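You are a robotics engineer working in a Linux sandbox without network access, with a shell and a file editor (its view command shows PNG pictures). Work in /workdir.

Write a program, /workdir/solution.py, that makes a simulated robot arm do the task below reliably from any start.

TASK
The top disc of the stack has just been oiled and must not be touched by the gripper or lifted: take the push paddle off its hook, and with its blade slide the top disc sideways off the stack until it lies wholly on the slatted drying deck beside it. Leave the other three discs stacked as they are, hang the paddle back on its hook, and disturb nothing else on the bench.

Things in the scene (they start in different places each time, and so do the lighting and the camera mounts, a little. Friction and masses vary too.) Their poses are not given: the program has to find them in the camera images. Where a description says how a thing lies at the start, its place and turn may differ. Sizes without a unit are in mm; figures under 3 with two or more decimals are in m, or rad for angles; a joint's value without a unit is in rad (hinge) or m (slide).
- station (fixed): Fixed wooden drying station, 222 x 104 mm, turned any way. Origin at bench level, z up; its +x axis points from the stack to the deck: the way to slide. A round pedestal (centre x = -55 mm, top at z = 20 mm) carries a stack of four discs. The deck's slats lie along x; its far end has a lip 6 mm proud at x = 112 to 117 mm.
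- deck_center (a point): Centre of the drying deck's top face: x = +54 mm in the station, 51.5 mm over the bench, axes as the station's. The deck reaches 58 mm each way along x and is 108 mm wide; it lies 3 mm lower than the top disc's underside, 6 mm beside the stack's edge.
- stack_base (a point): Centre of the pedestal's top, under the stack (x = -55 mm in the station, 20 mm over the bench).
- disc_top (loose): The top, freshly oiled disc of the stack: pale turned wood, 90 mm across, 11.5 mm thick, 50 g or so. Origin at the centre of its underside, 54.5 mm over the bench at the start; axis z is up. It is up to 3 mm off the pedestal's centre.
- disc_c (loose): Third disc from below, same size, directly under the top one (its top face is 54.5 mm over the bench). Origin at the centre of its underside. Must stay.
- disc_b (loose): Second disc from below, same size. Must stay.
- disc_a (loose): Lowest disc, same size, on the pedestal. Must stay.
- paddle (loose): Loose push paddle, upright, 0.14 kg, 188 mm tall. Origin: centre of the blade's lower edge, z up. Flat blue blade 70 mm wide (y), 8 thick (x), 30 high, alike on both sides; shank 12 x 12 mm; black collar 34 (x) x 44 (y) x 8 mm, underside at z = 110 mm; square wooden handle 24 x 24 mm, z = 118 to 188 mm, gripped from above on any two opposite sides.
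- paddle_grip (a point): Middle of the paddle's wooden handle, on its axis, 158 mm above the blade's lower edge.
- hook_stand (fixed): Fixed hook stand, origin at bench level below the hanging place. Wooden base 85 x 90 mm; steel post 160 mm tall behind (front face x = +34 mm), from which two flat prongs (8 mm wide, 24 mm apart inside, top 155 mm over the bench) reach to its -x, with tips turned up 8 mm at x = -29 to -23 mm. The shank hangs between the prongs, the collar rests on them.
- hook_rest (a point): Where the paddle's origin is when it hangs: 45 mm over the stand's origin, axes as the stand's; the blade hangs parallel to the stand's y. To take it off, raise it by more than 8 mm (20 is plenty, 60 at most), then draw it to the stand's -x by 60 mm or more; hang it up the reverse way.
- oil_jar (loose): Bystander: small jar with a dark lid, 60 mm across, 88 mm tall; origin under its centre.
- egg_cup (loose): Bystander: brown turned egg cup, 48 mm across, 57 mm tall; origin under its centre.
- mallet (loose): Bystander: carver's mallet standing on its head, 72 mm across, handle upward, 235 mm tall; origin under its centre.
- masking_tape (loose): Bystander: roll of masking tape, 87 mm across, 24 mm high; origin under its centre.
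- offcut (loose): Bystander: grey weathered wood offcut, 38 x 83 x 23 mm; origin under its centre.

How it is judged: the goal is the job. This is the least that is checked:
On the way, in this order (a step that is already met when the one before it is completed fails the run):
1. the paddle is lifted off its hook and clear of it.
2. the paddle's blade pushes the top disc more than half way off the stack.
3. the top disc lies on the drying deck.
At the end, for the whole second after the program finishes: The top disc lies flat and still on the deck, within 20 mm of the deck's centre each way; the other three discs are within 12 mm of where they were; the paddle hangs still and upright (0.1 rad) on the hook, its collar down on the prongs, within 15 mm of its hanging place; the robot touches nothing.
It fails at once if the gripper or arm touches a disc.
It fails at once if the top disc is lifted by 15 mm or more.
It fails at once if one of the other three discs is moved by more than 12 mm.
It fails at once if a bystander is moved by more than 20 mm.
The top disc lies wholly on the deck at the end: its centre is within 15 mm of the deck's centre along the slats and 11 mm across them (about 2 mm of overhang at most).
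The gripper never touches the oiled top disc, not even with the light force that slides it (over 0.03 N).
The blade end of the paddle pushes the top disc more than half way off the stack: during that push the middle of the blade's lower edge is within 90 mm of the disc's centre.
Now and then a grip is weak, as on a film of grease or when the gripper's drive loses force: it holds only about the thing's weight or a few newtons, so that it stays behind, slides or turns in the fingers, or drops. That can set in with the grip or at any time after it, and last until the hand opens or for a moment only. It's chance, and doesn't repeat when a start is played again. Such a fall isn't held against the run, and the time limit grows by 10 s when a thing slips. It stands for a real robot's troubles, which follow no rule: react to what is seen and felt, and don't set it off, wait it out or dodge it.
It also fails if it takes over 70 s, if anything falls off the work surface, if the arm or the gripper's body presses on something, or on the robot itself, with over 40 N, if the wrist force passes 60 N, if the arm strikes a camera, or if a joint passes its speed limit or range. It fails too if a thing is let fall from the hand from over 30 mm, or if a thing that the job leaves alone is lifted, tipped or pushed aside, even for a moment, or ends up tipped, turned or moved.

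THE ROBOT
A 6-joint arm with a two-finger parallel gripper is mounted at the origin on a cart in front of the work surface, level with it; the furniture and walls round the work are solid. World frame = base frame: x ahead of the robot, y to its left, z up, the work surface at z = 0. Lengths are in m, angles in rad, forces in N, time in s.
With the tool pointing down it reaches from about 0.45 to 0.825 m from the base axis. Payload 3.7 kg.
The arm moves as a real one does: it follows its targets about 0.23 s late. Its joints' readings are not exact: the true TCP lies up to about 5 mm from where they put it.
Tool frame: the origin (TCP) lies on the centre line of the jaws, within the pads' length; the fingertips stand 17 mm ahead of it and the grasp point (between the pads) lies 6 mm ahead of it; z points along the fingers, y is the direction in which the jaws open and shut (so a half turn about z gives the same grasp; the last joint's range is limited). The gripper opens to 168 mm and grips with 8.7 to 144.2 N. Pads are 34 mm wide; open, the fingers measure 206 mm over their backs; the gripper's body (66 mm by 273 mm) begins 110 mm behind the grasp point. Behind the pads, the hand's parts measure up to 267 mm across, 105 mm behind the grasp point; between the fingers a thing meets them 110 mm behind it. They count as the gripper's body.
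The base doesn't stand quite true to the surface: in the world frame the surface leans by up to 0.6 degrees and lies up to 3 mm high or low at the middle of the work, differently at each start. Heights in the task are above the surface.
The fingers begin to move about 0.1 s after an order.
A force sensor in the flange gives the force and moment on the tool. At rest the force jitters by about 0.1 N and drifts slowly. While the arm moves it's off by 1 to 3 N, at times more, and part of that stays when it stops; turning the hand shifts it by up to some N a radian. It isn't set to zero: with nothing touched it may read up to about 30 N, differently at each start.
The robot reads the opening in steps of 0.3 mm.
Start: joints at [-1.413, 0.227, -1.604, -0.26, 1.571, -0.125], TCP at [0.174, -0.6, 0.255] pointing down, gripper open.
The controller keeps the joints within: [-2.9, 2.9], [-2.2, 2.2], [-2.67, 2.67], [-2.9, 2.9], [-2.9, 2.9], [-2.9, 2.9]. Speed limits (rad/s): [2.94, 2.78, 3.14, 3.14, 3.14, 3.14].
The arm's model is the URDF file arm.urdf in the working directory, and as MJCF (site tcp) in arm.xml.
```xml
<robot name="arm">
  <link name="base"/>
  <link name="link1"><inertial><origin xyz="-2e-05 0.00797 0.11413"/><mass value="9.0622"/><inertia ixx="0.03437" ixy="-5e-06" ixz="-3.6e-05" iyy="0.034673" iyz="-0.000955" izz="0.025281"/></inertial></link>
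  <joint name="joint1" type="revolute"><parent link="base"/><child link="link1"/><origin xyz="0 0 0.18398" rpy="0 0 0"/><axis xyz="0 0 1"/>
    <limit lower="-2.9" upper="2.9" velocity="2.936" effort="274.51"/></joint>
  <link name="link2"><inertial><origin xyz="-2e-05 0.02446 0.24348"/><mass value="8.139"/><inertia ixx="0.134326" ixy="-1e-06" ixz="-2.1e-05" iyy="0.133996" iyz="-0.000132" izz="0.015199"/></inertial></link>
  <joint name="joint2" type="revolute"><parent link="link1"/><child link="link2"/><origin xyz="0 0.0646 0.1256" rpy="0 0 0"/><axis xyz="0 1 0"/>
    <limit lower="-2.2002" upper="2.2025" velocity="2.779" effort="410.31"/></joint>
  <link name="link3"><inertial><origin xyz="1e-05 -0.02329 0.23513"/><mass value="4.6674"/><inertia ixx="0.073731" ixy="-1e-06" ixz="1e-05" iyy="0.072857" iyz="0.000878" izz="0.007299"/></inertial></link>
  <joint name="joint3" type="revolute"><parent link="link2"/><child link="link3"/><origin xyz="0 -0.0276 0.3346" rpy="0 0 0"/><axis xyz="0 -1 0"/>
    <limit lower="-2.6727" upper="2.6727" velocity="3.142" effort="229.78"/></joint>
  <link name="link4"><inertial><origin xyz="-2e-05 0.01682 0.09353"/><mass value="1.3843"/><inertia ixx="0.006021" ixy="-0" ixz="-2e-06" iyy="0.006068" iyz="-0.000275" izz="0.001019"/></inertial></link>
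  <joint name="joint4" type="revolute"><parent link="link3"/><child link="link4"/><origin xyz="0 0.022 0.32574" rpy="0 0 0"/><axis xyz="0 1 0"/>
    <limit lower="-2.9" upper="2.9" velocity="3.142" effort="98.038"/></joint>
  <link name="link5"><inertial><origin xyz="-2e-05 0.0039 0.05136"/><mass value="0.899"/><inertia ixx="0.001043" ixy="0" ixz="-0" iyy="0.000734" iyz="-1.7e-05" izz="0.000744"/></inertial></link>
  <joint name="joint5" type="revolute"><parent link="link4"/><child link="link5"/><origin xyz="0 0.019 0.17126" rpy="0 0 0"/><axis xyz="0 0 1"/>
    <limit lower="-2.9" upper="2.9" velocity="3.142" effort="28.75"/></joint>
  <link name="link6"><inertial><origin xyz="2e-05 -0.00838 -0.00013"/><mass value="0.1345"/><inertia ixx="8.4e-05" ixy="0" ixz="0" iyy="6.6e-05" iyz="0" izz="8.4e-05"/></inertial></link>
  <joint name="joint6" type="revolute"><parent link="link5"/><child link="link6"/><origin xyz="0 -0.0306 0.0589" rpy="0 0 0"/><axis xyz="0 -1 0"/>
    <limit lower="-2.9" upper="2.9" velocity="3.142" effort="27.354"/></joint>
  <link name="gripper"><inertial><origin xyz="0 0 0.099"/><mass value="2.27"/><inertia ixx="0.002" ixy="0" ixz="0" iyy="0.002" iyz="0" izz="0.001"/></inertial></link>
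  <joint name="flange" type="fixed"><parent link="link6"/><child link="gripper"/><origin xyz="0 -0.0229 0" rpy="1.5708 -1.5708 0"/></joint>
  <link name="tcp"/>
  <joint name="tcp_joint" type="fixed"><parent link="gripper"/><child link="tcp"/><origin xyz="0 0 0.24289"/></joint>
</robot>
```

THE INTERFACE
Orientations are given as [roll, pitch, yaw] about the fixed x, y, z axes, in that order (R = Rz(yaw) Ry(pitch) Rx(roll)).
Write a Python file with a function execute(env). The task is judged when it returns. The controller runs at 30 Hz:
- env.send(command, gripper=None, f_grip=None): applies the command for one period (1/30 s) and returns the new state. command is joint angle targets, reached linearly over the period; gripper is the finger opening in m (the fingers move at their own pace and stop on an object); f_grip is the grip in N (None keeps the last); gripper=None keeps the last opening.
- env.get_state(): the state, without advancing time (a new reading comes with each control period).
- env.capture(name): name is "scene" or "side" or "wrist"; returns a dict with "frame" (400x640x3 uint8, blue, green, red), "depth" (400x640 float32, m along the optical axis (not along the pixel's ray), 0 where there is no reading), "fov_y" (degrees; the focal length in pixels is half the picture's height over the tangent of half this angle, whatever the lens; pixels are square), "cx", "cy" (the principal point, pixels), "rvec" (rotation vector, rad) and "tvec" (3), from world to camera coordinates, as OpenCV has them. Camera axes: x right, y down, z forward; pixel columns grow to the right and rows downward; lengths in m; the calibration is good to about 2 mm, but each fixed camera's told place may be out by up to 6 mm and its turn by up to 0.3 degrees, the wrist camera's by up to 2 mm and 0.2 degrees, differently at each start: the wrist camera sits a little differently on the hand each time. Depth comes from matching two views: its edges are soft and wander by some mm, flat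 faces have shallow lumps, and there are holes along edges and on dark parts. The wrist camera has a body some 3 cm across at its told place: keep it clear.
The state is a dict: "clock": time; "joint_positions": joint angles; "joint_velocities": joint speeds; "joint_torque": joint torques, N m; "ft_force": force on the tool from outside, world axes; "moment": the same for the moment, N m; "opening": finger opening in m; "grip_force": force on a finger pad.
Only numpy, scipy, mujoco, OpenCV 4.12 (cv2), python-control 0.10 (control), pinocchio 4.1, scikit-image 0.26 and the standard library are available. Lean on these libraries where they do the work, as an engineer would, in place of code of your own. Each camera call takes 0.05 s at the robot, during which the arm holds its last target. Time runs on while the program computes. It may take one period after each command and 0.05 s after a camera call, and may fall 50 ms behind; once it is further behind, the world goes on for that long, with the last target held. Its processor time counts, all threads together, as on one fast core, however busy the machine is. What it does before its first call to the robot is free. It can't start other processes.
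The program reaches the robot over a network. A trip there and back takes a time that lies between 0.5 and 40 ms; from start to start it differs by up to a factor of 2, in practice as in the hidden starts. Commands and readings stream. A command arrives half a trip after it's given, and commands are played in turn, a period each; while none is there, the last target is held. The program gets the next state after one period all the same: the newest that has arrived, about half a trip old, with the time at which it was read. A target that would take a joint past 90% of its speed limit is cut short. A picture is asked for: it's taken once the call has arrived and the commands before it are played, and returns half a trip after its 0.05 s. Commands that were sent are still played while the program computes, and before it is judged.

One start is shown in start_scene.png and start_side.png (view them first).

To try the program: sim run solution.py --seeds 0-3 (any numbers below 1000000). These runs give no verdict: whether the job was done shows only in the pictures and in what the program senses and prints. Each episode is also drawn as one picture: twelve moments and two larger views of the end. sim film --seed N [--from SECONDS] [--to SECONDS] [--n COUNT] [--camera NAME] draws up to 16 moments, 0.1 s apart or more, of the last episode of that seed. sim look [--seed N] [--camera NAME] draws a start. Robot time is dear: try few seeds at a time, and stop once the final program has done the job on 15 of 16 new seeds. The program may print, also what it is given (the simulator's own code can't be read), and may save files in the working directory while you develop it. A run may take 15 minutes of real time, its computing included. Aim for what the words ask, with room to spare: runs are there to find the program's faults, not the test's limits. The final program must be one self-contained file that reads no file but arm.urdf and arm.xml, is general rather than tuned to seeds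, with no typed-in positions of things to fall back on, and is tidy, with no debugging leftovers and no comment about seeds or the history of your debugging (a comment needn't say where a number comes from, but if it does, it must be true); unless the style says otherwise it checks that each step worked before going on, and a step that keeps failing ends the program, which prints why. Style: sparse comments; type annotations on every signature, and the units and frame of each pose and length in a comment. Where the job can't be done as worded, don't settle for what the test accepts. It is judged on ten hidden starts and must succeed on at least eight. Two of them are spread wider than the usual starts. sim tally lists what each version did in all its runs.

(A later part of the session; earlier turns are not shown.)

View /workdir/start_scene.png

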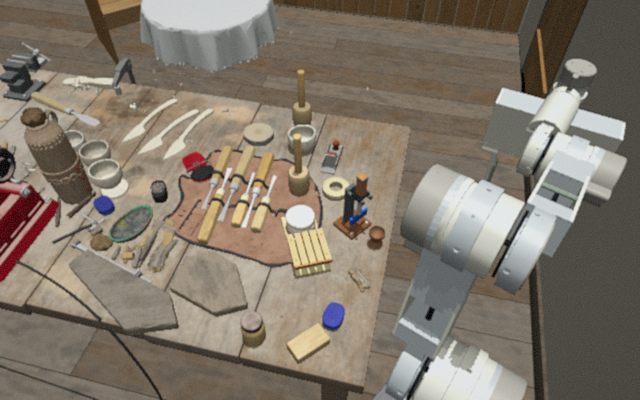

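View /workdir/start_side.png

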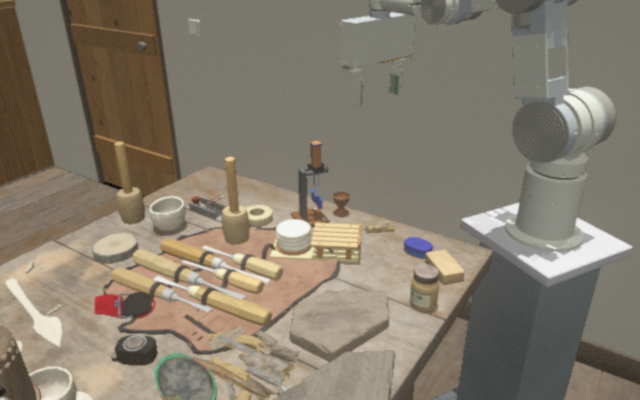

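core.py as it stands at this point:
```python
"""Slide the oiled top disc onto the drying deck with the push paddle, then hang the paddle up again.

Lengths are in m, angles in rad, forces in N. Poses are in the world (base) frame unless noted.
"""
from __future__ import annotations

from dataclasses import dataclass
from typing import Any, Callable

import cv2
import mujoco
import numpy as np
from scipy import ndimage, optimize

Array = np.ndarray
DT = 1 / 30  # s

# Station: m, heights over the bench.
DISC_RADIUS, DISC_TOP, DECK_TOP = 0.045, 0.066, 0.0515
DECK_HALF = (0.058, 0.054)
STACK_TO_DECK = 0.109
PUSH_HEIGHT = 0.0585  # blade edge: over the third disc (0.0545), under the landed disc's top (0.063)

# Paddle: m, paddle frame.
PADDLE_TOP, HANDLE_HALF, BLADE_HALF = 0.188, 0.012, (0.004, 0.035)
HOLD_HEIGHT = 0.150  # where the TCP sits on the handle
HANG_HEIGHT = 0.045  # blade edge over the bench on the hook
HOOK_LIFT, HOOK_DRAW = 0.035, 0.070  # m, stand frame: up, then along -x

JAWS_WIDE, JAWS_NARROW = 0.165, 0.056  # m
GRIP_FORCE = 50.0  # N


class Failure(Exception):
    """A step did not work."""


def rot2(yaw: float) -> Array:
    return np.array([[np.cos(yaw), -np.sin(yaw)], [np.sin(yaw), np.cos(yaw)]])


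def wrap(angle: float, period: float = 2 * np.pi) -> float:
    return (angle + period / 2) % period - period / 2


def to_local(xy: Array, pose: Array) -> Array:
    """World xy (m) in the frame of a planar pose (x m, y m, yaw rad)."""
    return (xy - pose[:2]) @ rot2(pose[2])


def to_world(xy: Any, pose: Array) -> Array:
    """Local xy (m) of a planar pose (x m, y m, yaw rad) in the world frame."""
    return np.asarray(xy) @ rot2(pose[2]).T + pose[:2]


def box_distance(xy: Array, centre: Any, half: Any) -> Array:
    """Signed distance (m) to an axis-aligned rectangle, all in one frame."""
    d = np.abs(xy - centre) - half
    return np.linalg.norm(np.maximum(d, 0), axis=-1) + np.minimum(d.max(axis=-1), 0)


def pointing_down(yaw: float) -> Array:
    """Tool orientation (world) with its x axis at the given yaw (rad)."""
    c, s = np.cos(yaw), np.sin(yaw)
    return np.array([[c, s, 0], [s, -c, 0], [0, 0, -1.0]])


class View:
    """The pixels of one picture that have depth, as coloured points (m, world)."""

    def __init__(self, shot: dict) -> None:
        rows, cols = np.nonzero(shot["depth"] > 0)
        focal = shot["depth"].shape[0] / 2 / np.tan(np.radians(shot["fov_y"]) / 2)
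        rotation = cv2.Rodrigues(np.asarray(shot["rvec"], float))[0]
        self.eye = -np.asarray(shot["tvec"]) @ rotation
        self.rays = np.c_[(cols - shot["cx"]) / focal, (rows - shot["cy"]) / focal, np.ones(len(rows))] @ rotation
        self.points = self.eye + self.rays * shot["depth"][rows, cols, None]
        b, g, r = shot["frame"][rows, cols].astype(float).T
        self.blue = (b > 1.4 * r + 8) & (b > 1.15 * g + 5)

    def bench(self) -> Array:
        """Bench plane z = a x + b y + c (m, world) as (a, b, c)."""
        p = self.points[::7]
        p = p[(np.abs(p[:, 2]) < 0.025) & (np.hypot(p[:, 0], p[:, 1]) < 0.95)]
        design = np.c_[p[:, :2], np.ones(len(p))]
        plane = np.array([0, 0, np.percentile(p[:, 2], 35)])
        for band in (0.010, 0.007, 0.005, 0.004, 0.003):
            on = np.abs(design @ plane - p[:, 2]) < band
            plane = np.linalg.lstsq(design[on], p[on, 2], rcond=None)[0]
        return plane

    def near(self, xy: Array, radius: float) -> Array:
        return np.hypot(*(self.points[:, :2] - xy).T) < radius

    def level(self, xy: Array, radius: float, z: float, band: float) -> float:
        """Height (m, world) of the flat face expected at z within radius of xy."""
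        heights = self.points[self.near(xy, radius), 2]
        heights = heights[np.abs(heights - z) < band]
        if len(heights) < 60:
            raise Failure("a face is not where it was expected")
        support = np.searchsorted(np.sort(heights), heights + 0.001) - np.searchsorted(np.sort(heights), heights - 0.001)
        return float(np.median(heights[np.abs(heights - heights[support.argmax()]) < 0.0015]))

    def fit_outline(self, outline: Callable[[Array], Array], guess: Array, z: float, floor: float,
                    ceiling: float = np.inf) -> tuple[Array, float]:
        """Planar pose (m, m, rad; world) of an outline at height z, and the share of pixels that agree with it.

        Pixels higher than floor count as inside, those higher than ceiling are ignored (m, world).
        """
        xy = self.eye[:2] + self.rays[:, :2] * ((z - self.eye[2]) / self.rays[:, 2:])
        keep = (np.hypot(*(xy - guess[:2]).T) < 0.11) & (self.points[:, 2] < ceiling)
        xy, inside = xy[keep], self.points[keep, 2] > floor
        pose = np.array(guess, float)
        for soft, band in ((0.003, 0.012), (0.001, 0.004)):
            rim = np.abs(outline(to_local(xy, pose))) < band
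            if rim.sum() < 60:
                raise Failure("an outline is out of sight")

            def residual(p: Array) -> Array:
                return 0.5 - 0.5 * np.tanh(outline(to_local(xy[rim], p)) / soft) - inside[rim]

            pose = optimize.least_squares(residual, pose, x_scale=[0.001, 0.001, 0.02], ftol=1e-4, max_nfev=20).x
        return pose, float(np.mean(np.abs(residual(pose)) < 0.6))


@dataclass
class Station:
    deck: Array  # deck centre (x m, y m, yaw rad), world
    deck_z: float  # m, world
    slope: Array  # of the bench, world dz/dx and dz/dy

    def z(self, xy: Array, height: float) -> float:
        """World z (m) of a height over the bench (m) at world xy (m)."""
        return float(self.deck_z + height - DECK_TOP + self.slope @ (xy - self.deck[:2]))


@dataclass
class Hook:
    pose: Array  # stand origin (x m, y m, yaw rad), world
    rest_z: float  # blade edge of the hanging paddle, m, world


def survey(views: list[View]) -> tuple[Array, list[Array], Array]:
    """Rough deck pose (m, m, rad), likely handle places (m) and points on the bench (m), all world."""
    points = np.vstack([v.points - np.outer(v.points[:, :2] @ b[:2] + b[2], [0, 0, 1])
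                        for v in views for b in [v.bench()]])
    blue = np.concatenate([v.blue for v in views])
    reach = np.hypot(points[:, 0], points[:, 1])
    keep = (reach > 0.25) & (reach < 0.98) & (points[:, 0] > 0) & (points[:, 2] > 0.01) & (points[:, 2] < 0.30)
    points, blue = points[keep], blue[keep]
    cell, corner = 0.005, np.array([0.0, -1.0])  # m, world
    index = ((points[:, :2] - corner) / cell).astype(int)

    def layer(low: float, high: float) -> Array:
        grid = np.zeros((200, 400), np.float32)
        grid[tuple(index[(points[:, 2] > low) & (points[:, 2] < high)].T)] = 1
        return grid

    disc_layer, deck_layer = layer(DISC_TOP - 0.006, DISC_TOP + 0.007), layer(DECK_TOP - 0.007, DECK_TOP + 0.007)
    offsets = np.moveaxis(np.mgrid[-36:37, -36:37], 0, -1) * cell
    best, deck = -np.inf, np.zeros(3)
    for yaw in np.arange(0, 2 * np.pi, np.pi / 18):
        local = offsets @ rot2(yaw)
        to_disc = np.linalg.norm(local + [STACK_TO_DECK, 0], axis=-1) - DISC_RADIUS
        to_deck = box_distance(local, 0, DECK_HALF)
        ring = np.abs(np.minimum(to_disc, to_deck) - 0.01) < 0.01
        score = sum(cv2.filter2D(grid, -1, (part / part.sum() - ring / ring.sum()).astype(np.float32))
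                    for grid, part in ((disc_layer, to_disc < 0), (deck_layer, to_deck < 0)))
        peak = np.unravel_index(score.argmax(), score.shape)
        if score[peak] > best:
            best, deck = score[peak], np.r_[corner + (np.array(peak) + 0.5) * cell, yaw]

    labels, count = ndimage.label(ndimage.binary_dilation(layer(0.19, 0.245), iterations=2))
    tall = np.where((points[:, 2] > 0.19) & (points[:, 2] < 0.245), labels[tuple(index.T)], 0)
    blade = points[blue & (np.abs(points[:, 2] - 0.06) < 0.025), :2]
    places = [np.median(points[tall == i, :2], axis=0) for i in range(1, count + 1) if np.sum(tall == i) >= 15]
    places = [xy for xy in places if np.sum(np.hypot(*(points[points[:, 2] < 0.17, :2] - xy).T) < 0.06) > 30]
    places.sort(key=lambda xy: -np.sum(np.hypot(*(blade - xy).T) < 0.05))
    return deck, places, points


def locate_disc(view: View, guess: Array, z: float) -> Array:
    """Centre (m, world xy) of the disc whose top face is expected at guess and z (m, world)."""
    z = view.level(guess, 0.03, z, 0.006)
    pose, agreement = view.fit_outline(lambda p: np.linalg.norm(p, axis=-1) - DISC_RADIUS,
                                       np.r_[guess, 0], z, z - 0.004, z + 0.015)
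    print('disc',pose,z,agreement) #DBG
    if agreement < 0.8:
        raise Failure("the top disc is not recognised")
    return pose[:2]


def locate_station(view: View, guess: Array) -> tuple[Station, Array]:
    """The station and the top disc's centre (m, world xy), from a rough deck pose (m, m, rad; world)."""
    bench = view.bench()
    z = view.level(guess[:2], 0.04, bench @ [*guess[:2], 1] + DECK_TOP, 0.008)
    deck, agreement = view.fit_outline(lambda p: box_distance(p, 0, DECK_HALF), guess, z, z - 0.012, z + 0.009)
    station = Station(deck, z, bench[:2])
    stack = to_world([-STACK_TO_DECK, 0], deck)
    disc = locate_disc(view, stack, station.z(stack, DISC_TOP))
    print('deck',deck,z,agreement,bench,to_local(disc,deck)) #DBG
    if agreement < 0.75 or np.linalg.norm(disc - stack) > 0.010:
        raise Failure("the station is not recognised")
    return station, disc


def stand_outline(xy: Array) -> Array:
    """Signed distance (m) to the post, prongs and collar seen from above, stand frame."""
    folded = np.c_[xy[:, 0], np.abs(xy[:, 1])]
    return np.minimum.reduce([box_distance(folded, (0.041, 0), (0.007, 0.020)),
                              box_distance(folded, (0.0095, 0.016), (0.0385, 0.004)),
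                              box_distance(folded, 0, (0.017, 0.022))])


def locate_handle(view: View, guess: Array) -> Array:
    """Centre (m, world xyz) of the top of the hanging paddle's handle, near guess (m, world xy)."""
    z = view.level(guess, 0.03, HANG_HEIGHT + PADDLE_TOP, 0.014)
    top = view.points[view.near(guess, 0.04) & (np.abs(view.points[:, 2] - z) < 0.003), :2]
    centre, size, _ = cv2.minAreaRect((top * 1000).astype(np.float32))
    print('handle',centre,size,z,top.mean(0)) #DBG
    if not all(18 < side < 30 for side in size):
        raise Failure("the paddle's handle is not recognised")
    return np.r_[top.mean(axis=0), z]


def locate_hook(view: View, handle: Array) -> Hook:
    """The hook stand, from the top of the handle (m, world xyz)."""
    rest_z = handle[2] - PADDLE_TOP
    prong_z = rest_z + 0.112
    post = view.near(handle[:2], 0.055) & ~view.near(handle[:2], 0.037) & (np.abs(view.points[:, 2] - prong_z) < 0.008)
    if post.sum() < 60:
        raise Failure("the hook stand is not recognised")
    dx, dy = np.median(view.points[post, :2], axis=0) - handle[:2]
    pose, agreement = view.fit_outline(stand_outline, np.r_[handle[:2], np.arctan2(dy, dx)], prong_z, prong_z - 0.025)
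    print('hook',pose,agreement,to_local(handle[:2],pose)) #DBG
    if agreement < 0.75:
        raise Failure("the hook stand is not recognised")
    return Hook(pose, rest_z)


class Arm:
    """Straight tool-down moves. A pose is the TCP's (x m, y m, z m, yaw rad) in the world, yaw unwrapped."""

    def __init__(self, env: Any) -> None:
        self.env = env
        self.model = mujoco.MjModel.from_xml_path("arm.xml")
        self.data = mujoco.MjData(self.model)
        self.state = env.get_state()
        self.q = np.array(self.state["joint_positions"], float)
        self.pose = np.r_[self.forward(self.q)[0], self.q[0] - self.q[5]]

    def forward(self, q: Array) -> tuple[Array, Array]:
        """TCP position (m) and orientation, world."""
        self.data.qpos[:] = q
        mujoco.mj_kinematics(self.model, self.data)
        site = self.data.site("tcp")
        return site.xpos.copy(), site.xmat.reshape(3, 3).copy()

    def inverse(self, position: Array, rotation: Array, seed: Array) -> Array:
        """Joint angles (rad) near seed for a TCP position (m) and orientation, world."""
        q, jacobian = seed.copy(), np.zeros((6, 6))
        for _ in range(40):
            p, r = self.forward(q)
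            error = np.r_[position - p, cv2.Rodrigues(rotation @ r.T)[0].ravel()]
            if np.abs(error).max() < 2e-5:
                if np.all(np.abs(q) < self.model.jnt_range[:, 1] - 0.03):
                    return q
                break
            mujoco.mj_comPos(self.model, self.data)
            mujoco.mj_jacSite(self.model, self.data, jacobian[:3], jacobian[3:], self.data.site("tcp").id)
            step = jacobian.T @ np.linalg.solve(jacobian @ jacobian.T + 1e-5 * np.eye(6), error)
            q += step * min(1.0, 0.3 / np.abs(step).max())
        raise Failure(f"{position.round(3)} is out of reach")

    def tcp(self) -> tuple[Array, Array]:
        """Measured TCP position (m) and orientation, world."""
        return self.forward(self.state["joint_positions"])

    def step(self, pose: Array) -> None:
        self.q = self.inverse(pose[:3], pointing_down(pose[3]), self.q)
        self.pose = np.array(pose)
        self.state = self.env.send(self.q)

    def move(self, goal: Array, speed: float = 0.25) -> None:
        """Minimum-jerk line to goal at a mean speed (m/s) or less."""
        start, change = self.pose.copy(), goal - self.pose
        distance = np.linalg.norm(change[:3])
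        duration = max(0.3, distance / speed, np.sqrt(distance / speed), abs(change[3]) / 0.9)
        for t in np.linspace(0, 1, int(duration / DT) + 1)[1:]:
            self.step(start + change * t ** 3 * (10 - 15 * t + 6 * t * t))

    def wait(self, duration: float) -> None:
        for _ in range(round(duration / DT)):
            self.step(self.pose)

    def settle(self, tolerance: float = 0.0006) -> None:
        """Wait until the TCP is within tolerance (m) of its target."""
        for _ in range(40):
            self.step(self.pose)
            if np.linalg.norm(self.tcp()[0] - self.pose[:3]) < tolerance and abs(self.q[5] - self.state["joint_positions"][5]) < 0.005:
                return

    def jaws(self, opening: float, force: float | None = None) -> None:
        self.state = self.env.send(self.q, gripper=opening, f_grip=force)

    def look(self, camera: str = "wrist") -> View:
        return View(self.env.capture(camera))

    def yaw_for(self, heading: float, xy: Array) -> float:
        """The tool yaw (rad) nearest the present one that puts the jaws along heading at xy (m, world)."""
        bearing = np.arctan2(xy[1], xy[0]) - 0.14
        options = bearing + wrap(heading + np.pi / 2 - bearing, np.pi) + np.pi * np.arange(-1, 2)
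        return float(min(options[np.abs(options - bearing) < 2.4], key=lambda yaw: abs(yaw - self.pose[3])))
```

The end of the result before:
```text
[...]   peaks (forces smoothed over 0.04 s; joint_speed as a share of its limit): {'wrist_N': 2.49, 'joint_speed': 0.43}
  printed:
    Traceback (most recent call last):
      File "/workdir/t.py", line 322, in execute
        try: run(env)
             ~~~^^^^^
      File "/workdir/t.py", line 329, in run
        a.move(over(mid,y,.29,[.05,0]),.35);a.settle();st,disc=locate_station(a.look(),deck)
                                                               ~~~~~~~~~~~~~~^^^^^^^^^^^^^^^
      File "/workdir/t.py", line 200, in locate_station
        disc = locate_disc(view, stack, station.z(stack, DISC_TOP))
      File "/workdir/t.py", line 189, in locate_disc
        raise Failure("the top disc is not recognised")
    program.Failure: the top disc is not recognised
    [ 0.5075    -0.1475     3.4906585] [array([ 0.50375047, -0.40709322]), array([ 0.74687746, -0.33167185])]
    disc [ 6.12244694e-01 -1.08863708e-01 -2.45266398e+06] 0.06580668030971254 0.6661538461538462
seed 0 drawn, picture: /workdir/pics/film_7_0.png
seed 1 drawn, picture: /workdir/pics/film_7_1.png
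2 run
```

```bash
cd /workdir; python - <<'E'
s=open('core.py').read()
s=s.replace("return 0.5 - 0.5 * np.tanh(outline(to_local(xy[rim], p)) / soft) - inside[rim]","misfit = 0.5 - 0.5 * np.tanh(outline(to_local(xy[rim], p)) / soft) - inside[rim]\n                return np.r_[misfit, p[2] - guess[2]]  # the last term pins the yaw of a round outline")
open('core.py','w').write(s)
E
cat > t2.py <<'E'
from core import *
import pickle,glob,time
np.set_printoptions(precision=4,suppress=True,linewidth=160)
for f in sorted(glob.glob('d/v_*')):
    D=pickle.load(open(f,'rb'));print(f)
    deck,pl,_=survey([View(D['scene']),View(D['side'])])
    for i in (5,6):
        t=time.time()
        try: locate_station(View(D['w'][i]),deck)
        except Failure as e: print(e)
        print(time.time()-t)
    for i in (2,3,4):
        try: v=View(D['w'][i]);locate_hook(v,locate_handle(v,pl[0]))
        except Failure as e: print(e)
E
python t2.py
```

```text
d/v_0.441_0.049.pkl
disc [ 0.5338 -0.2391  0.    ] 0.06333286866700377 0.6577777777777778
the top disc is not recognised
0.12552499771118164
disc [ 0.5324 -0.2384  0.    ] 0.06314889604729382 0.6758793969849246
the top disc is not recognised
0.10368466377258301
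handle (439.5083312988281, 45.77770233154297) (21.826906204223633, 23.845203399658203) 0.23016824013607984 [0.4403 0.046 ]
hook [ 0.4395  0.0457 -0.2387] 0.8240695988400193 [0.0007 0.0004]
handle (439.02197265625, 46.0079231262207) (23.35297393798828, 22.09536361694336) 0.2301501255401548 [0.4391 0.0468]
hook [ 0.4395  0.0455 -0.2339] 0.8317948717948718 [-0.0006  0.0012]
handle (439.83380126953125, 44.99005889892578) (22.67218589782715, 22.2971134185791) 0.23006558259592072 [0.44   0.0445]
hook [ 0.4401  0.0471 -0.2987] 0.8553739474987617 [ 0.0007 -0.0025]
d/v_0.469_-0.326.pkl
disc [ 0.5531 -0.097  -0.    ] 0.07170630728395277 0.6431005110732538
the top disc is not recognised
0.10077285766601562
disc [ 0.5504 -0.0977  0.    ] 0.07156899892303814 0.6556047197640118
the top disc is not recognised
0.09527158737182617
handle (473.23199462890625, -327.16546630859375) (23.536762237548828, 23.0333251953125) 0.23658759131888993 [ 0.4735 -0.328 ]
hook [ 0.4714 -0.3266  0.1949] 0.8334100322135297 [ 0.0018 -0.0018]
handle (473.0594787597656, -327.3426208496094) (21.967376708984375, 23.431747436523438) 0.23661116103363525 [ 0.4734 -0.3271]
hook [ 0.4721 -0.3291  0.2662] 0.8442352941176471 [0.0018 0.0016]
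handle (472.819580078125, -327.722900390625) (22.80897331237793, 23.948137283325195) 0.23651934878230935 [ 0.4725 -0.3283]
hook [ 0.4733 -0.3259  0.2061] 0.8201160541586073 [-0.0013 -0.0022]
d/v_0.504_-0.407.pkl
disc [ 0.6139 -0.1104 -0.    ] 0.06585974059100533 0.688695652173913
the top disc is not recognised
0.087677001953125
disc [ 0.6094 -0.1096 -0.    ] 0.0658331480158944 0.6481069042316259
the top disc is not recognised
0.11161470413208008
handle (503.9595031738281, -408.0107421875) (23.214696884155273, 23.55709457397461) 0.23394327489504313 [ 0.5049 -0.4082]
hook [ 0.5029 -0.4077  0.6277] 0.8777832756061356 [ 0.0013 -0.0016]
handle (501.7923583984375, -408.55328369140625) (24.10263442993164, 23.1401424407959) 0.23385857632935575 [ 0.5026 -0.4079]
hook [ 0.5015 -0.4096  0.6852] 0.8348170128585559 [0.0018 0.0006]
handle (506.2206726074219, -410.43988037109375) (23.7337646484375, 23.220333099365234) 0.233909729902735 [ 0.5054 -0.411 ]
hook [ 0.5049 -0.409   0.713 ] 0.833744449925999 [-0.0009 -0.0019]
d/v_0.519_-0.481.pkl
disc [ 0.4923 -0.0737 -0.    ] 0.06703325332577453 0.6506550218340611
the top disc is not recognised
0.1286618709564209
disc [ 0.4892 -0.0759 -0.    ] 0.06705406372771883 0.6476642913697546
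the top disc is not recognised
0.10705327987670898
handle (521.2554321289062, -483.3359375) (22.092063903808594, 22.271827697753906) 0.23093149006425895 [ 0.5215 -0.4842]
hook [ 0.5188 -0.482   0.3371] 0.8702290076335878 [ 0.0017 -0.0029]
handle (520.7847290039062, -484.1732177734375) (22.200769424438477, 22.12674331665039) 0.23095873958639832 [ 0.5216 -0.4835]
hook [ 0.5209 -0.4853  0.4147] 0.8388189738625363 [0.0013 0.0014]
handle (520.7338256835938, -482.6718444824219) (23.07657814025879, 22.869754791259766) 0.2308783539136504 [ 0.5206 -0.4838]
hook [ 0.5218 -0.4811  0.4077] 0.8299697275479314 [-0.0022 -0.002 ]
```

```bash
cd /workdir; python - <<'E'
s=open('core.py').read()
a=s.index("        pose = np.array(guess, float)\n");b=s.index("@dataclass\nclass Station")
s=s[:a]+'''        fit = np.r_[guess, 0.0]  # the last entry (m) is how far the soft depth edge lies outside the true one
        for soft, band in ((0.003, 0.012), (0.001, 0.004)):
            rim = np.abs(outline(to_local(xy, fit)) - fit[3]) < band
            if rim.sum() < 60:
                raise Failure("an outline is out of sight")

            def residual(p: Array) -> Array:
                misfit = 0.5 - 0.5 * np.tanh((outline(to_local(xy[rim], p)) - p[3]) / soft) - inside[rim]
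                return np.r_[misfit, p[2] - guess[2]]  # the last term pins the yaw of a round outline

            fit = optimize.least_squares(residual, fit, x_scale=[0.001, 0.001, 0.02, 0.001], ftol=1e-4, max_nfev=20).x
        print('   grow',fit[3]) #DBG
        return fit[:3], float(np.mean(np.abs(residual(fit)) < 0.6)) if abs(fit[3]) < 0.005 else 0.0


'''+s[b:]
s=s.replace("z, z - 0.004, z + 0.015","z, z - 0.007, z + 0.015").replace("prong_z, prong_z - 0.025","prong_z, prong_z - 0.035")
open('core.py','w').write(s)
E
python t2.py | grep -v handle
```

```text
d/v_0.441_0.049.pkl
   grow 0.0003647459008120838
   grow -0.002921794531623161
disc [ 0.5335 -0.2398  0.    ] 0.06333125641558318 0.9444003177124702
deck [ 0.5852 -0.135   1.1302] 0.04930201478768828 0.7479775980087119 [ 0.0236  0.0098 -0.012 ] [-0.1169  0.0021]
the station is not recognised
0.14551520347595215
   grow 0.0003736435934417975
   grow -0.002710010720618261
disc [ 0.5341 -0.2386  0.    ] 0.06314800335339554 0.9386834986474302
deck [ 0.583  -0.1364  1.1138] 0.04935521895862971 0.8208469055374593 [ 0.0215  0.0055 -0.0127] [-0.1133 -0.0012]
0.10262799263000488
   grow 0.0013038451880823109
hook [ 0.4389  0.0455 -0.2331] 0.7821830641213902 [0.0012 0.0008]
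   grow 0.001513612798207718
hook [ 0.4392  0.0452 -0.2226] 0.8271733472149921 [-0.0004  0.0015]
   grow 0.001239967297930743
hook [ 0.44    0.0474 -0.3062] 0.8415492957746479 [ 0.0009 -0.0027]
d/v_0.469_-0.326.pkl
   grow 8.704351197137358e-05
   grow -0.003380169958318854
disc [ 0.5528 -0.0993 -0.    ] 0.07171069084051546 0.9075937785910339
deck [ 0.4699 -0.1698  3.8575] 0.056429314057527796 0.8592889334001002 [0.0134 0.0081 0.0017] [-0.1088  0.0013]
0.13577651977539062
   grow 0.0004358458806325464
   grow -0.002975681896124394
disc [ 0.5526 -0.0982 -0.    ] 0.07157681103542851 0.9636937647987371
deck [ 0.4676 -0.1698  3.86  ] 0.056359153626526604 0.7985989492119089 [0.012  0.0081 0.001 ] [-0.1111  0.0021]
0.13363051414489746
   grow 0.0012853827273077022
hook [ 0.4711 -0.3265  0.1909] 0.7966021708352997 [ 0.0021 -0.002 ]
   grow 0.0014485267627668346
hook [ 0.4717 -0.3292  0.265 ] 0.8088452088452088 [0.0022 0.0015]
   grow 0.001309007741520565
hook [ 0.4731 -0.3256  0.2057] 0.7955854126679462 [-0.0011 -0.0026]
d/v_0.504_-0.407.pkl
   grow 0.0004251217261725728
   grow -0.0029431697766511365
disc [ 0.6131 -0.1124  0.    ] 0.0658511170460781 0.9150326797385621
deck [ 0.5033 -0.1422  3.4246] 0.05184947660471986 0.8640167364016736 [0.0041 0.0019 0.0003] [-0.1138  0.0021]
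0.12766480445861816
   grow 0.00048354258562332723
   grow -0.00328085647845186
disc [ 0.6113 -0.1101  0.    ] 0.06583275907202951 0.9549477071600966
deck [ 0.4988 -0.1421  3.4148] 0.051786642716425246 0.7505938242280285 [ 0.0028  0.0006 -0.0005] [-0.1169 -0.0004]
0.17719244956970215
   grow 0.0010368407204545901
hook [ 0.5025 -0.4076  0.6192] 0.8701825557809331 [ 0.0016 -0.0019]
   grow 0.0011372818614098698
hook [ 0.5014 -0.4098  0.6781] 0.789769820971867 [0.0021 0.0007]
   grow 0.0015989996392592057
hook [ 0.505  -0.4081  0.7313] 0.841816367265469 [-0.0016 -0.0024]
d/v_0.519_-0.481.pkl
   grow -0.0004019327845628578
   grow -0.0031456807891663114
disc [ 0.4909 -0.0758  0.    ] 0.0670231443540436 0.9363891487371375
deck [ 0.4484 -0.1767  4.3203] 0.05167373486259991 0.8538880633977216 [ 0.0104  0.0092 -0.0012] [-0.1094  0.0007]
0.14136767387390137
   grow 0.0005443413576182421
   grow -0.0030800194030486147
disc [ 0.4909 -0.0765  0.    ] 0.06704830513195245 0.9553264604810997
deck [ 0.4466 -0.1789  4.3146] 0.05179996761483463 0.8182336182336183 [ 0.0108  0.0041 -0.0034] [-0.1115  0.0011]
0.13792991638183594
   grow 0.0012515584669117463
hook [ 0.5183 -0.4816  0.3217] 0.859822824387702 [ 0.0022 -0.0034]
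   grow 0.0011275211454528562
hook [ 0.5206 -0.4856  0.4171] 0.7803295057413879 [0.0017 0.0015]
   grow 0.0016809773500058556
hook [ 0.522  -0.4801  0.4487] 0.7783478707029245 [-0.0029 -0.0027]
```

```bash
cd /workdir; python - <<'E'
s=open('core.py').read()
a=s.index("@dataclass\nclass Station");b=s.index("@dataclass\nclass Hook")
s=s[:a]+'''@dataclass
class Station:
    deck: Array  # deck centre (x m, y m, yaw rad), world
    deck_z: float  # m, world
    slope: float  # world dz per m along the slats

    def z(self, xy: Array, height: float) -> float:
        """World z (m) of a height over the bench (m) at world xy (m)."""
        return float(self.deck_z + height - DECK_TOP + self.slope * to_local(xy, self.deck)[0])


'''+s[b:]
a=s.index("def locate_disc");b=s.index("def stand_outline")
s=s[:a]+'''def locate_disc(view: View, guess: Array, z: float) -> Array:
    """Centre (m, world xyz) of the disc's top face, expected at xy guess and height z (m, world)."""
    z = view.level(guess, 0.03, z, 0.005)
    pose, agreement = view.fit_outline(lambda p: np.linalg.norm(p, axis=-1) - (DISC_RADIUS - 0.002),
                                       np.r_[guess, 0], z, z - 0.006, z + 0.015)
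    print('disc',pose,z,agreement) #DBG
    if agreement < 0.75:
        raise Failure("the top disc is not recognised")
    return np.r_[pose[:2], z]


def locate_station(view: View, guess: Array) -> tuple[Station, Array]:
    """The station and the top disc's centre (m, world xy), from a rough deck pose (m, m, rad; world)."""
    z = view.level(guess[:2], 0.04, DECK_TOP, 0.012)
    deck, agreement = view.fit_outline(lambda p: box_distance(p, (LIP / 2, 0), np.add(DECK_HALF, (LIP / 2, 0))),
                                       guess, z, z - 0.012, z + 0.009)
    stack = to_world([-STACK_TO_DECK, 0], deck)
    disc = locate_disc(view, stack, z + DISC_TOP - DECK_TOP)
    print('deck',deck,z,agreement,to_local(disc[:2],deck)) #DBG
    if agreement < 0.65 or np.linalg.norm(disc[:2] - stack) > 0.010:
        raise Failure("the station is not recognised")
    return Station(deck, z, (z + DISC_TOP - DECK_TOP - disc[2]) / STACK_TO_DECK), disc[:2]


'''+s[b:]
s=s.replace("DECK_HALF = (0.058, 0.054)","DECK_HALF, LIP = (0.058, 0.054), 0.005").replace("prong_z - 0.035","prong_z - 0.025").replace('''    if agreement < 0.75:
        raise Failure("the hook''','''    if agreement < 0.7:
        raise Failure("the hook''')
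open('core.py','w').write(s)
E
python t2.py | grep -E "deck|not"; cat core.py ex1.py > t.py; sim run t.py --seeds 0-1
```

```text
deck [ 0.5836 -0.1387  1.1285] 0.04930201478768828 0.8629283489096573 [-0.1129  0.0021]
deck [ 0.582  -0.1394  1.1181] 0.04935521895862971 0.9207119741100324 [-0.1101 -0.0002]
deck [ 0.4725 -0.1677  3.8527] 0.056429314057527796 0.9364364364364365 [-0.1056  0.0006]
deck [ 0.4703 -0.1681  3.8585] 0.056359153626526604 0.9101449275362319 [-0.108   0.0014]
deck [ 0.5063 -0.1418  3.4246] 0.05184947660471986 0.9375975039001561 [-0.1108  0.0016]
deck [ 0.5026 -0.1411  3.4186] 0.051786642716425246 0.8630705394190872 [-0.113  -0.0002]
deck [ 0.4498 -0.1734  4.3209] 0.05167373486259991 0.9299019607843138 [-0.1058  0.0008]
deck [ 0.4481 -0.1759  4.3182] 0.05179996761483463 0.920662100456621 [-0.1082  0.0012]
seed 0: stopped at 6.19 s: the program stopped with an error, or used up its computing time (6.19 s, 0.47 s of it while the program computed)
  peaks (forces smoothed over 0.04 s; joint_speed as a share of its limit): {'wrist_N': 3.4, 'joint_speed': 0.43}
  printed:
    Traceback (most recent call last):
      File "/workdir/t.py", line 323, in execute
        try: run(env)
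             ~~~^^^^^
      File "/workdir/t.py", line 333, in run
        a.move(np.r_[h[:2],.28,y]);a.settle();h=locate_handle(a.look(),h[:2])
                                                ~~~~~~~~~~~~~^^^^^^^^^^^^^^^^
      File "/workdir/t.py", line 223, in locate_handle
        raise Failure("the paddle's handle is not recognised")
    program.Failure: the paddle's handle is not recognised
    [ 0.4675     -0.1675      3.83972435] [array([ 0.46866463, -0.32605829]), array([ 0.72410973, -0.3175677 ])]
       grow -0.0005855194818458494
       grow -0.0012161534866486242
    disc [ 5.52792921e-01 -9.76961315e-02  1.17186574e-06] 0.07178089861333992 0.9447154471544715
    deck [ 0.47090653 -0.16732548  3.84922939] 0.05626178966994855 0.923940786115365 [-0.10748733  0.00031806]
    handle (471.7109680175781, -326.4483337402344) (22.47185516357422, 21.953569412231445) 0.23668826678248917 [ 0.47218719 -0.32646016]
       grow -7.462299120095608e-05
    hook [ 0.47082085 -0.3261574   0.20882331] 0.9339388934764657 [ 0.00127389 -0.00057944]
    handle (473.3810729980469, -327.495849609375) (74.98245239257812, 23.024946212768555) 0.23663228861817034 [ 0.47298914 -0.32812546]
seed 1: stopped at 6.49 s: the program stopped with an error, or used up its computing time (6.49 s, 0.44 s of it while the program computed)
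  peaks (forces smoothed over 0.04 s; joint_speed as a share of its limit): {'wrist_N': 3.81, 'joint_speed': 0.43}
  printed:
    Traceback (most recent call last):
      File "/workdir/t.py", line 323, in execute
        try: run(env)
             ~~~^^^^^
      File "/workdir/t.py", line 333, in run
        a.move(np.r_[h[:2],.28,y]);a.settle();h=locate_handle(a.look(),h[:2])
                                                ~~~~~~~~~~~~~^^^^^^^^^^^^^^^^
      File "/workdir/t.py", line 223, in locate_handle
        raise Failure("the paddle's handle is not recognised")
    program.Failure: the paddle's handle is not recognised
    [ 0.5075    -0.1475     3.4906585] [array([ 0.50375047, -0.40709322]), array([ 0.74687746, -0.33167185])]
       grow -0.000852895573112979
       grow -0.001225904316393577
    disc [ 6.12017739e-01 -1.10794199e-01 -1.42042137e-06] 0.06580811146544308 0.9548440065681445
    deck [ 0.50534627 -0.14116842  3.41812825] 0.0518184273401987 0.9012875536480687 [-1.10911620e-01 -9.62932397e-05]
    handle (504.4601135253906, -407.781005859375) (23.131088256835938, 21.800048828125) 0.23383549769973372 [ 0.50469191 -0.40801377]
       grow -3.888823046101785e-05
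    hook [ 0.50304757 -0.40814802  0.67938379] 0.9361158432708688 [ 0.00136359 -0.00092872]
    handle (503.2189636230469, -409.2978210449219) (70.29441833496094, 22.50185775756836) 0.2339166426259931 [ 0.5051469  -0.40852813]
seed 0 drawn, picture: /workdir/pics/film_9_0.png
seed 1 drawn, picture: /workdir/pics/film_9_1.png
2 run
```

```bash
cd /workdir; python - <<'E'
s=open('core.py').read()
a=s.index("    centre, size, _ = cv2.minA");b=s.index("def locate_hook")
s=s[:a]+'''    top = top[np.hypot(*(top - np.median(top, axis=0)).T) < 0.02]
    sides = np.sqrt(12 * np.linalg.eigvalsh(np.cov(top.T)))
    print('handle',sides,z,top.mean(0)) #DBG
    if not np.all(np.abs(sides - 2 * HANDLE_HALF) < 0.006):
        raise Failure("the paddle's handle is not recognised")
    return np.r_[top.mean(axis=0), z]


'''+s[b:]
open('core.py','w').write(s)
E
python t2.py | grep -E "handle|not"; rm d/e*; cat core.py ex1.py > t.py; sim run t.py --seeds 0-1
```

```text
handle [0.0212 0.0225] 0.23016824013607984 [0.4403 0.046 ]
handle [0.0211 0.0223] 0.2301501255401548 [0.4391 0.0468]
handle [0.0208 0.0215] 0.23006558259592072 [0.44   0.0445]
handle [0.0218 0.0225] 0.23658759131888993 [ 0.4735 -0.328 ]
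handle [0.0212 0.0223] 0.23661116103363525 [ 0.4734 -0.3271]
handle [0.0209 0.0228] 0.23651934878230935 [ 0.4725 -0.3283]
handle [0.0219 0.0226] 0.23394327489504313 [ 0.5049 -0.4082]
handle [0.0215 0.0225] 0.23385857632935575 [ 0.5026 -0.4079]
handle [0.0217 0.0226] 0.233909729902735 [ 0.5054 -0.411 ]
handle [0.0207 0.0214] 0.23093149006425895 [ 0.5215 -0.4842]
handle [0.0209 0.0214] 0.23095873958639832 [ 0.5216 -0.4835]
handle [0.0206 0.0221] 0.2308783539136504 [ 0.5206 -0.4838]
seed 0: ran (18.3 s, 0.68 s of it while the program computed)
  peaks (forces smoothed over 0.04 s; joint_speed as a share of its limit): {'wrist_N': 4.53, 'joint_speed': 0.43}
  printed:
    [ 0.4675     -0.1675      3.83972435] [array([ 0.46866463, -0.32605829]), array([ 0.72410973, -0.3175677 ])]
       grow -0.0006176790959354489
       grow -0.0013903519494478278
    disc [ 5.53077052e-01 -9.79446779e-02 -1.77531836e-07] 0.0716470248027185 0.9355371900826446
    deck [ 0.47073693 -0.16739075  3.85106405] 0.05636195198626148 0.915084388185654 [-0.10771142  0.00094989]
    handle [0.02073781 0.02145225] 0.23658243661872488 [ 0.47220694 -0.3264454 ]
       grow -9.686240400788522e-05
    hook [ 0.47063042 -0.32606157  0.21512178] 0.9386698526483472 [ 0.00145825 -0.00071151]
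    handle [0.0210643 0.0229174] 0.23662574030352077 [ 0.47307243 -0.32773177]
    {'clock': 8.8917, 'joint_positions': array([-0.741816  ,  0.14592888, -1.88831956, -0.46355723,  1.57092765,
            0.61388321]), 'joint_velocities': array([-2.67889466e-04,  6.13325212e-04,  3.85875582e-04,  5.96065817e-04,
            1.36314160e-04, -8.57392576e-05]), 'joint_torque': array([ -2.98680352, -33.19177081,  27.90092719,  -9.84107212,
            -0.42197773,  -0.30409997]), 'ft_force': array([  5.37941562,  10.15777367, -15.03880373]), 'moment': array([ 0.45554495, -0.01412366,  0.09057451]), 'grip_force': 49.99883830547333, 'opening': 0.0237}
    1.33 2.44 -0.43
    1.17 2.27 -0.32
    1.0 2.11 -0.28
    0.83 1.94 0.04
    0.67 1.78 -0.11
    0.5 1.62 0.06
    0.33 1.45 -0.24
    0.17 1.29 -0.21
    -0.0 1.12 -0.08
    -0.17 0.95 -0.38
    -0.33 0.78 -0.07
    -0.5 0.62 -0.01
    -0.67 0.45 -0.01
    -0.83 0.28 -0.13
    -1.0 0.12 -0.21
    -1.17 -0.04 0.07
    -1.33 -0.22 -0.21
    -1.5 -0.36 3.52
    b -0.36 3.51
    b -0.37 4.26
    b -0.38 5.2
    b -0.37 1.33
    b -0.25 -0.58
    b 0.11 -0.76
    b 0.78 -0.8
    b 1.63 -0.54
seed 1: ran (19.12 s, 0.53 s of it while the program computed)
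  peaks (forces smoothed over 0.04 s; joint_speed as a share of its limit): {'wrist_N': 4.46, 'joint_speed': 0.43}
  printed:
    [ 0.5075    -0.1475     3.4906585] [array([ 0.50375047, -0.40709322]), array([ 0.74687746, -0.33167185])]
       grow -0.0006597976644296881
       grow -0.0012212883665002694
    disc [ 6.11997229e-01 -1.11132878e-01  4.69136662e-07] 0.06583044693508835 0.9684647302904564
    deck [ 0.505102   -0.14091594  3.41847565] 0.05182917910234075 0.9005847953216374 [-0.11096529  0.00057205]
    handle [0.02087395 0.02230351] 0.23386434457079303 [ 0.50477106 -0.40805071]
       grow -0.0001856648676887119
    hook [ 0.50322451 -0.40825707  0.69545299] 0.9234588332643773 [ 0.0013196  -0.00083248]
    handle [0.02121493 0.02262512] 0.23388277450314432 [ 0.50502949 -0.40869362]
    {'clock': 9.1167, 'joint_positions': array([-0.8007376 ,  0.35581764, -1.62870551, -0.41384017,  1.57034767,
            0.07464012]), 'joint_velocities': array([ 9.23054630e-05,  4.24048643e-04,  7.12774787e-04, -5.45684430e-04,
           -4.03388707e-05, -1.54739714e-04]), 'joint_torque': array([ -2.44553251, -44.23924383,  28.92420062,  -9.6940925 ,
             0.34997151,  -0.37671164]), 'ft_force': array([ 2.9480235 , -7.86193699, -3.50254223]), 'moment': array([ 0.01182883, -0.01941458, -0.00010734]), 'grip_force': 21.79613471031189, 'opening': 0.024016}
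    1.33 2.43 0.5
    1.17 2.27 0.33
    1.0 2.1 -0.11
    0.83 1.94 0.24
    0.67 1.78 0.28
    0.5 1.61 0.42
    0.33 1.45 0.69
    0.17 1.29 0.67
    -0.0 1.12 0.5
    -0.17 0.95 0.16
    -0.33 0.79 0.36
    -0.5 0.62 0.51
    -0.67 0.45 0.39
    -0.83 0.28 0.18
    -1.0 0.12 0.48
    -1.17 -0.03 2.47
    -1.33 -0.05 3.19
    b -0.08 3.58
    b -0.16 3.42
    b -0.18 4.13
    b -0.29 2.61
    b -0.22 -0.53
    b 0.1 -0.92
    b 0.74 -0.54
    b 1.57 -0.16
seed 0 drawn, picture: /workdir/pics/film_11_0.png
seed 1 drawn, picture: /workdir/pics/film_11_1.png
2 run
```

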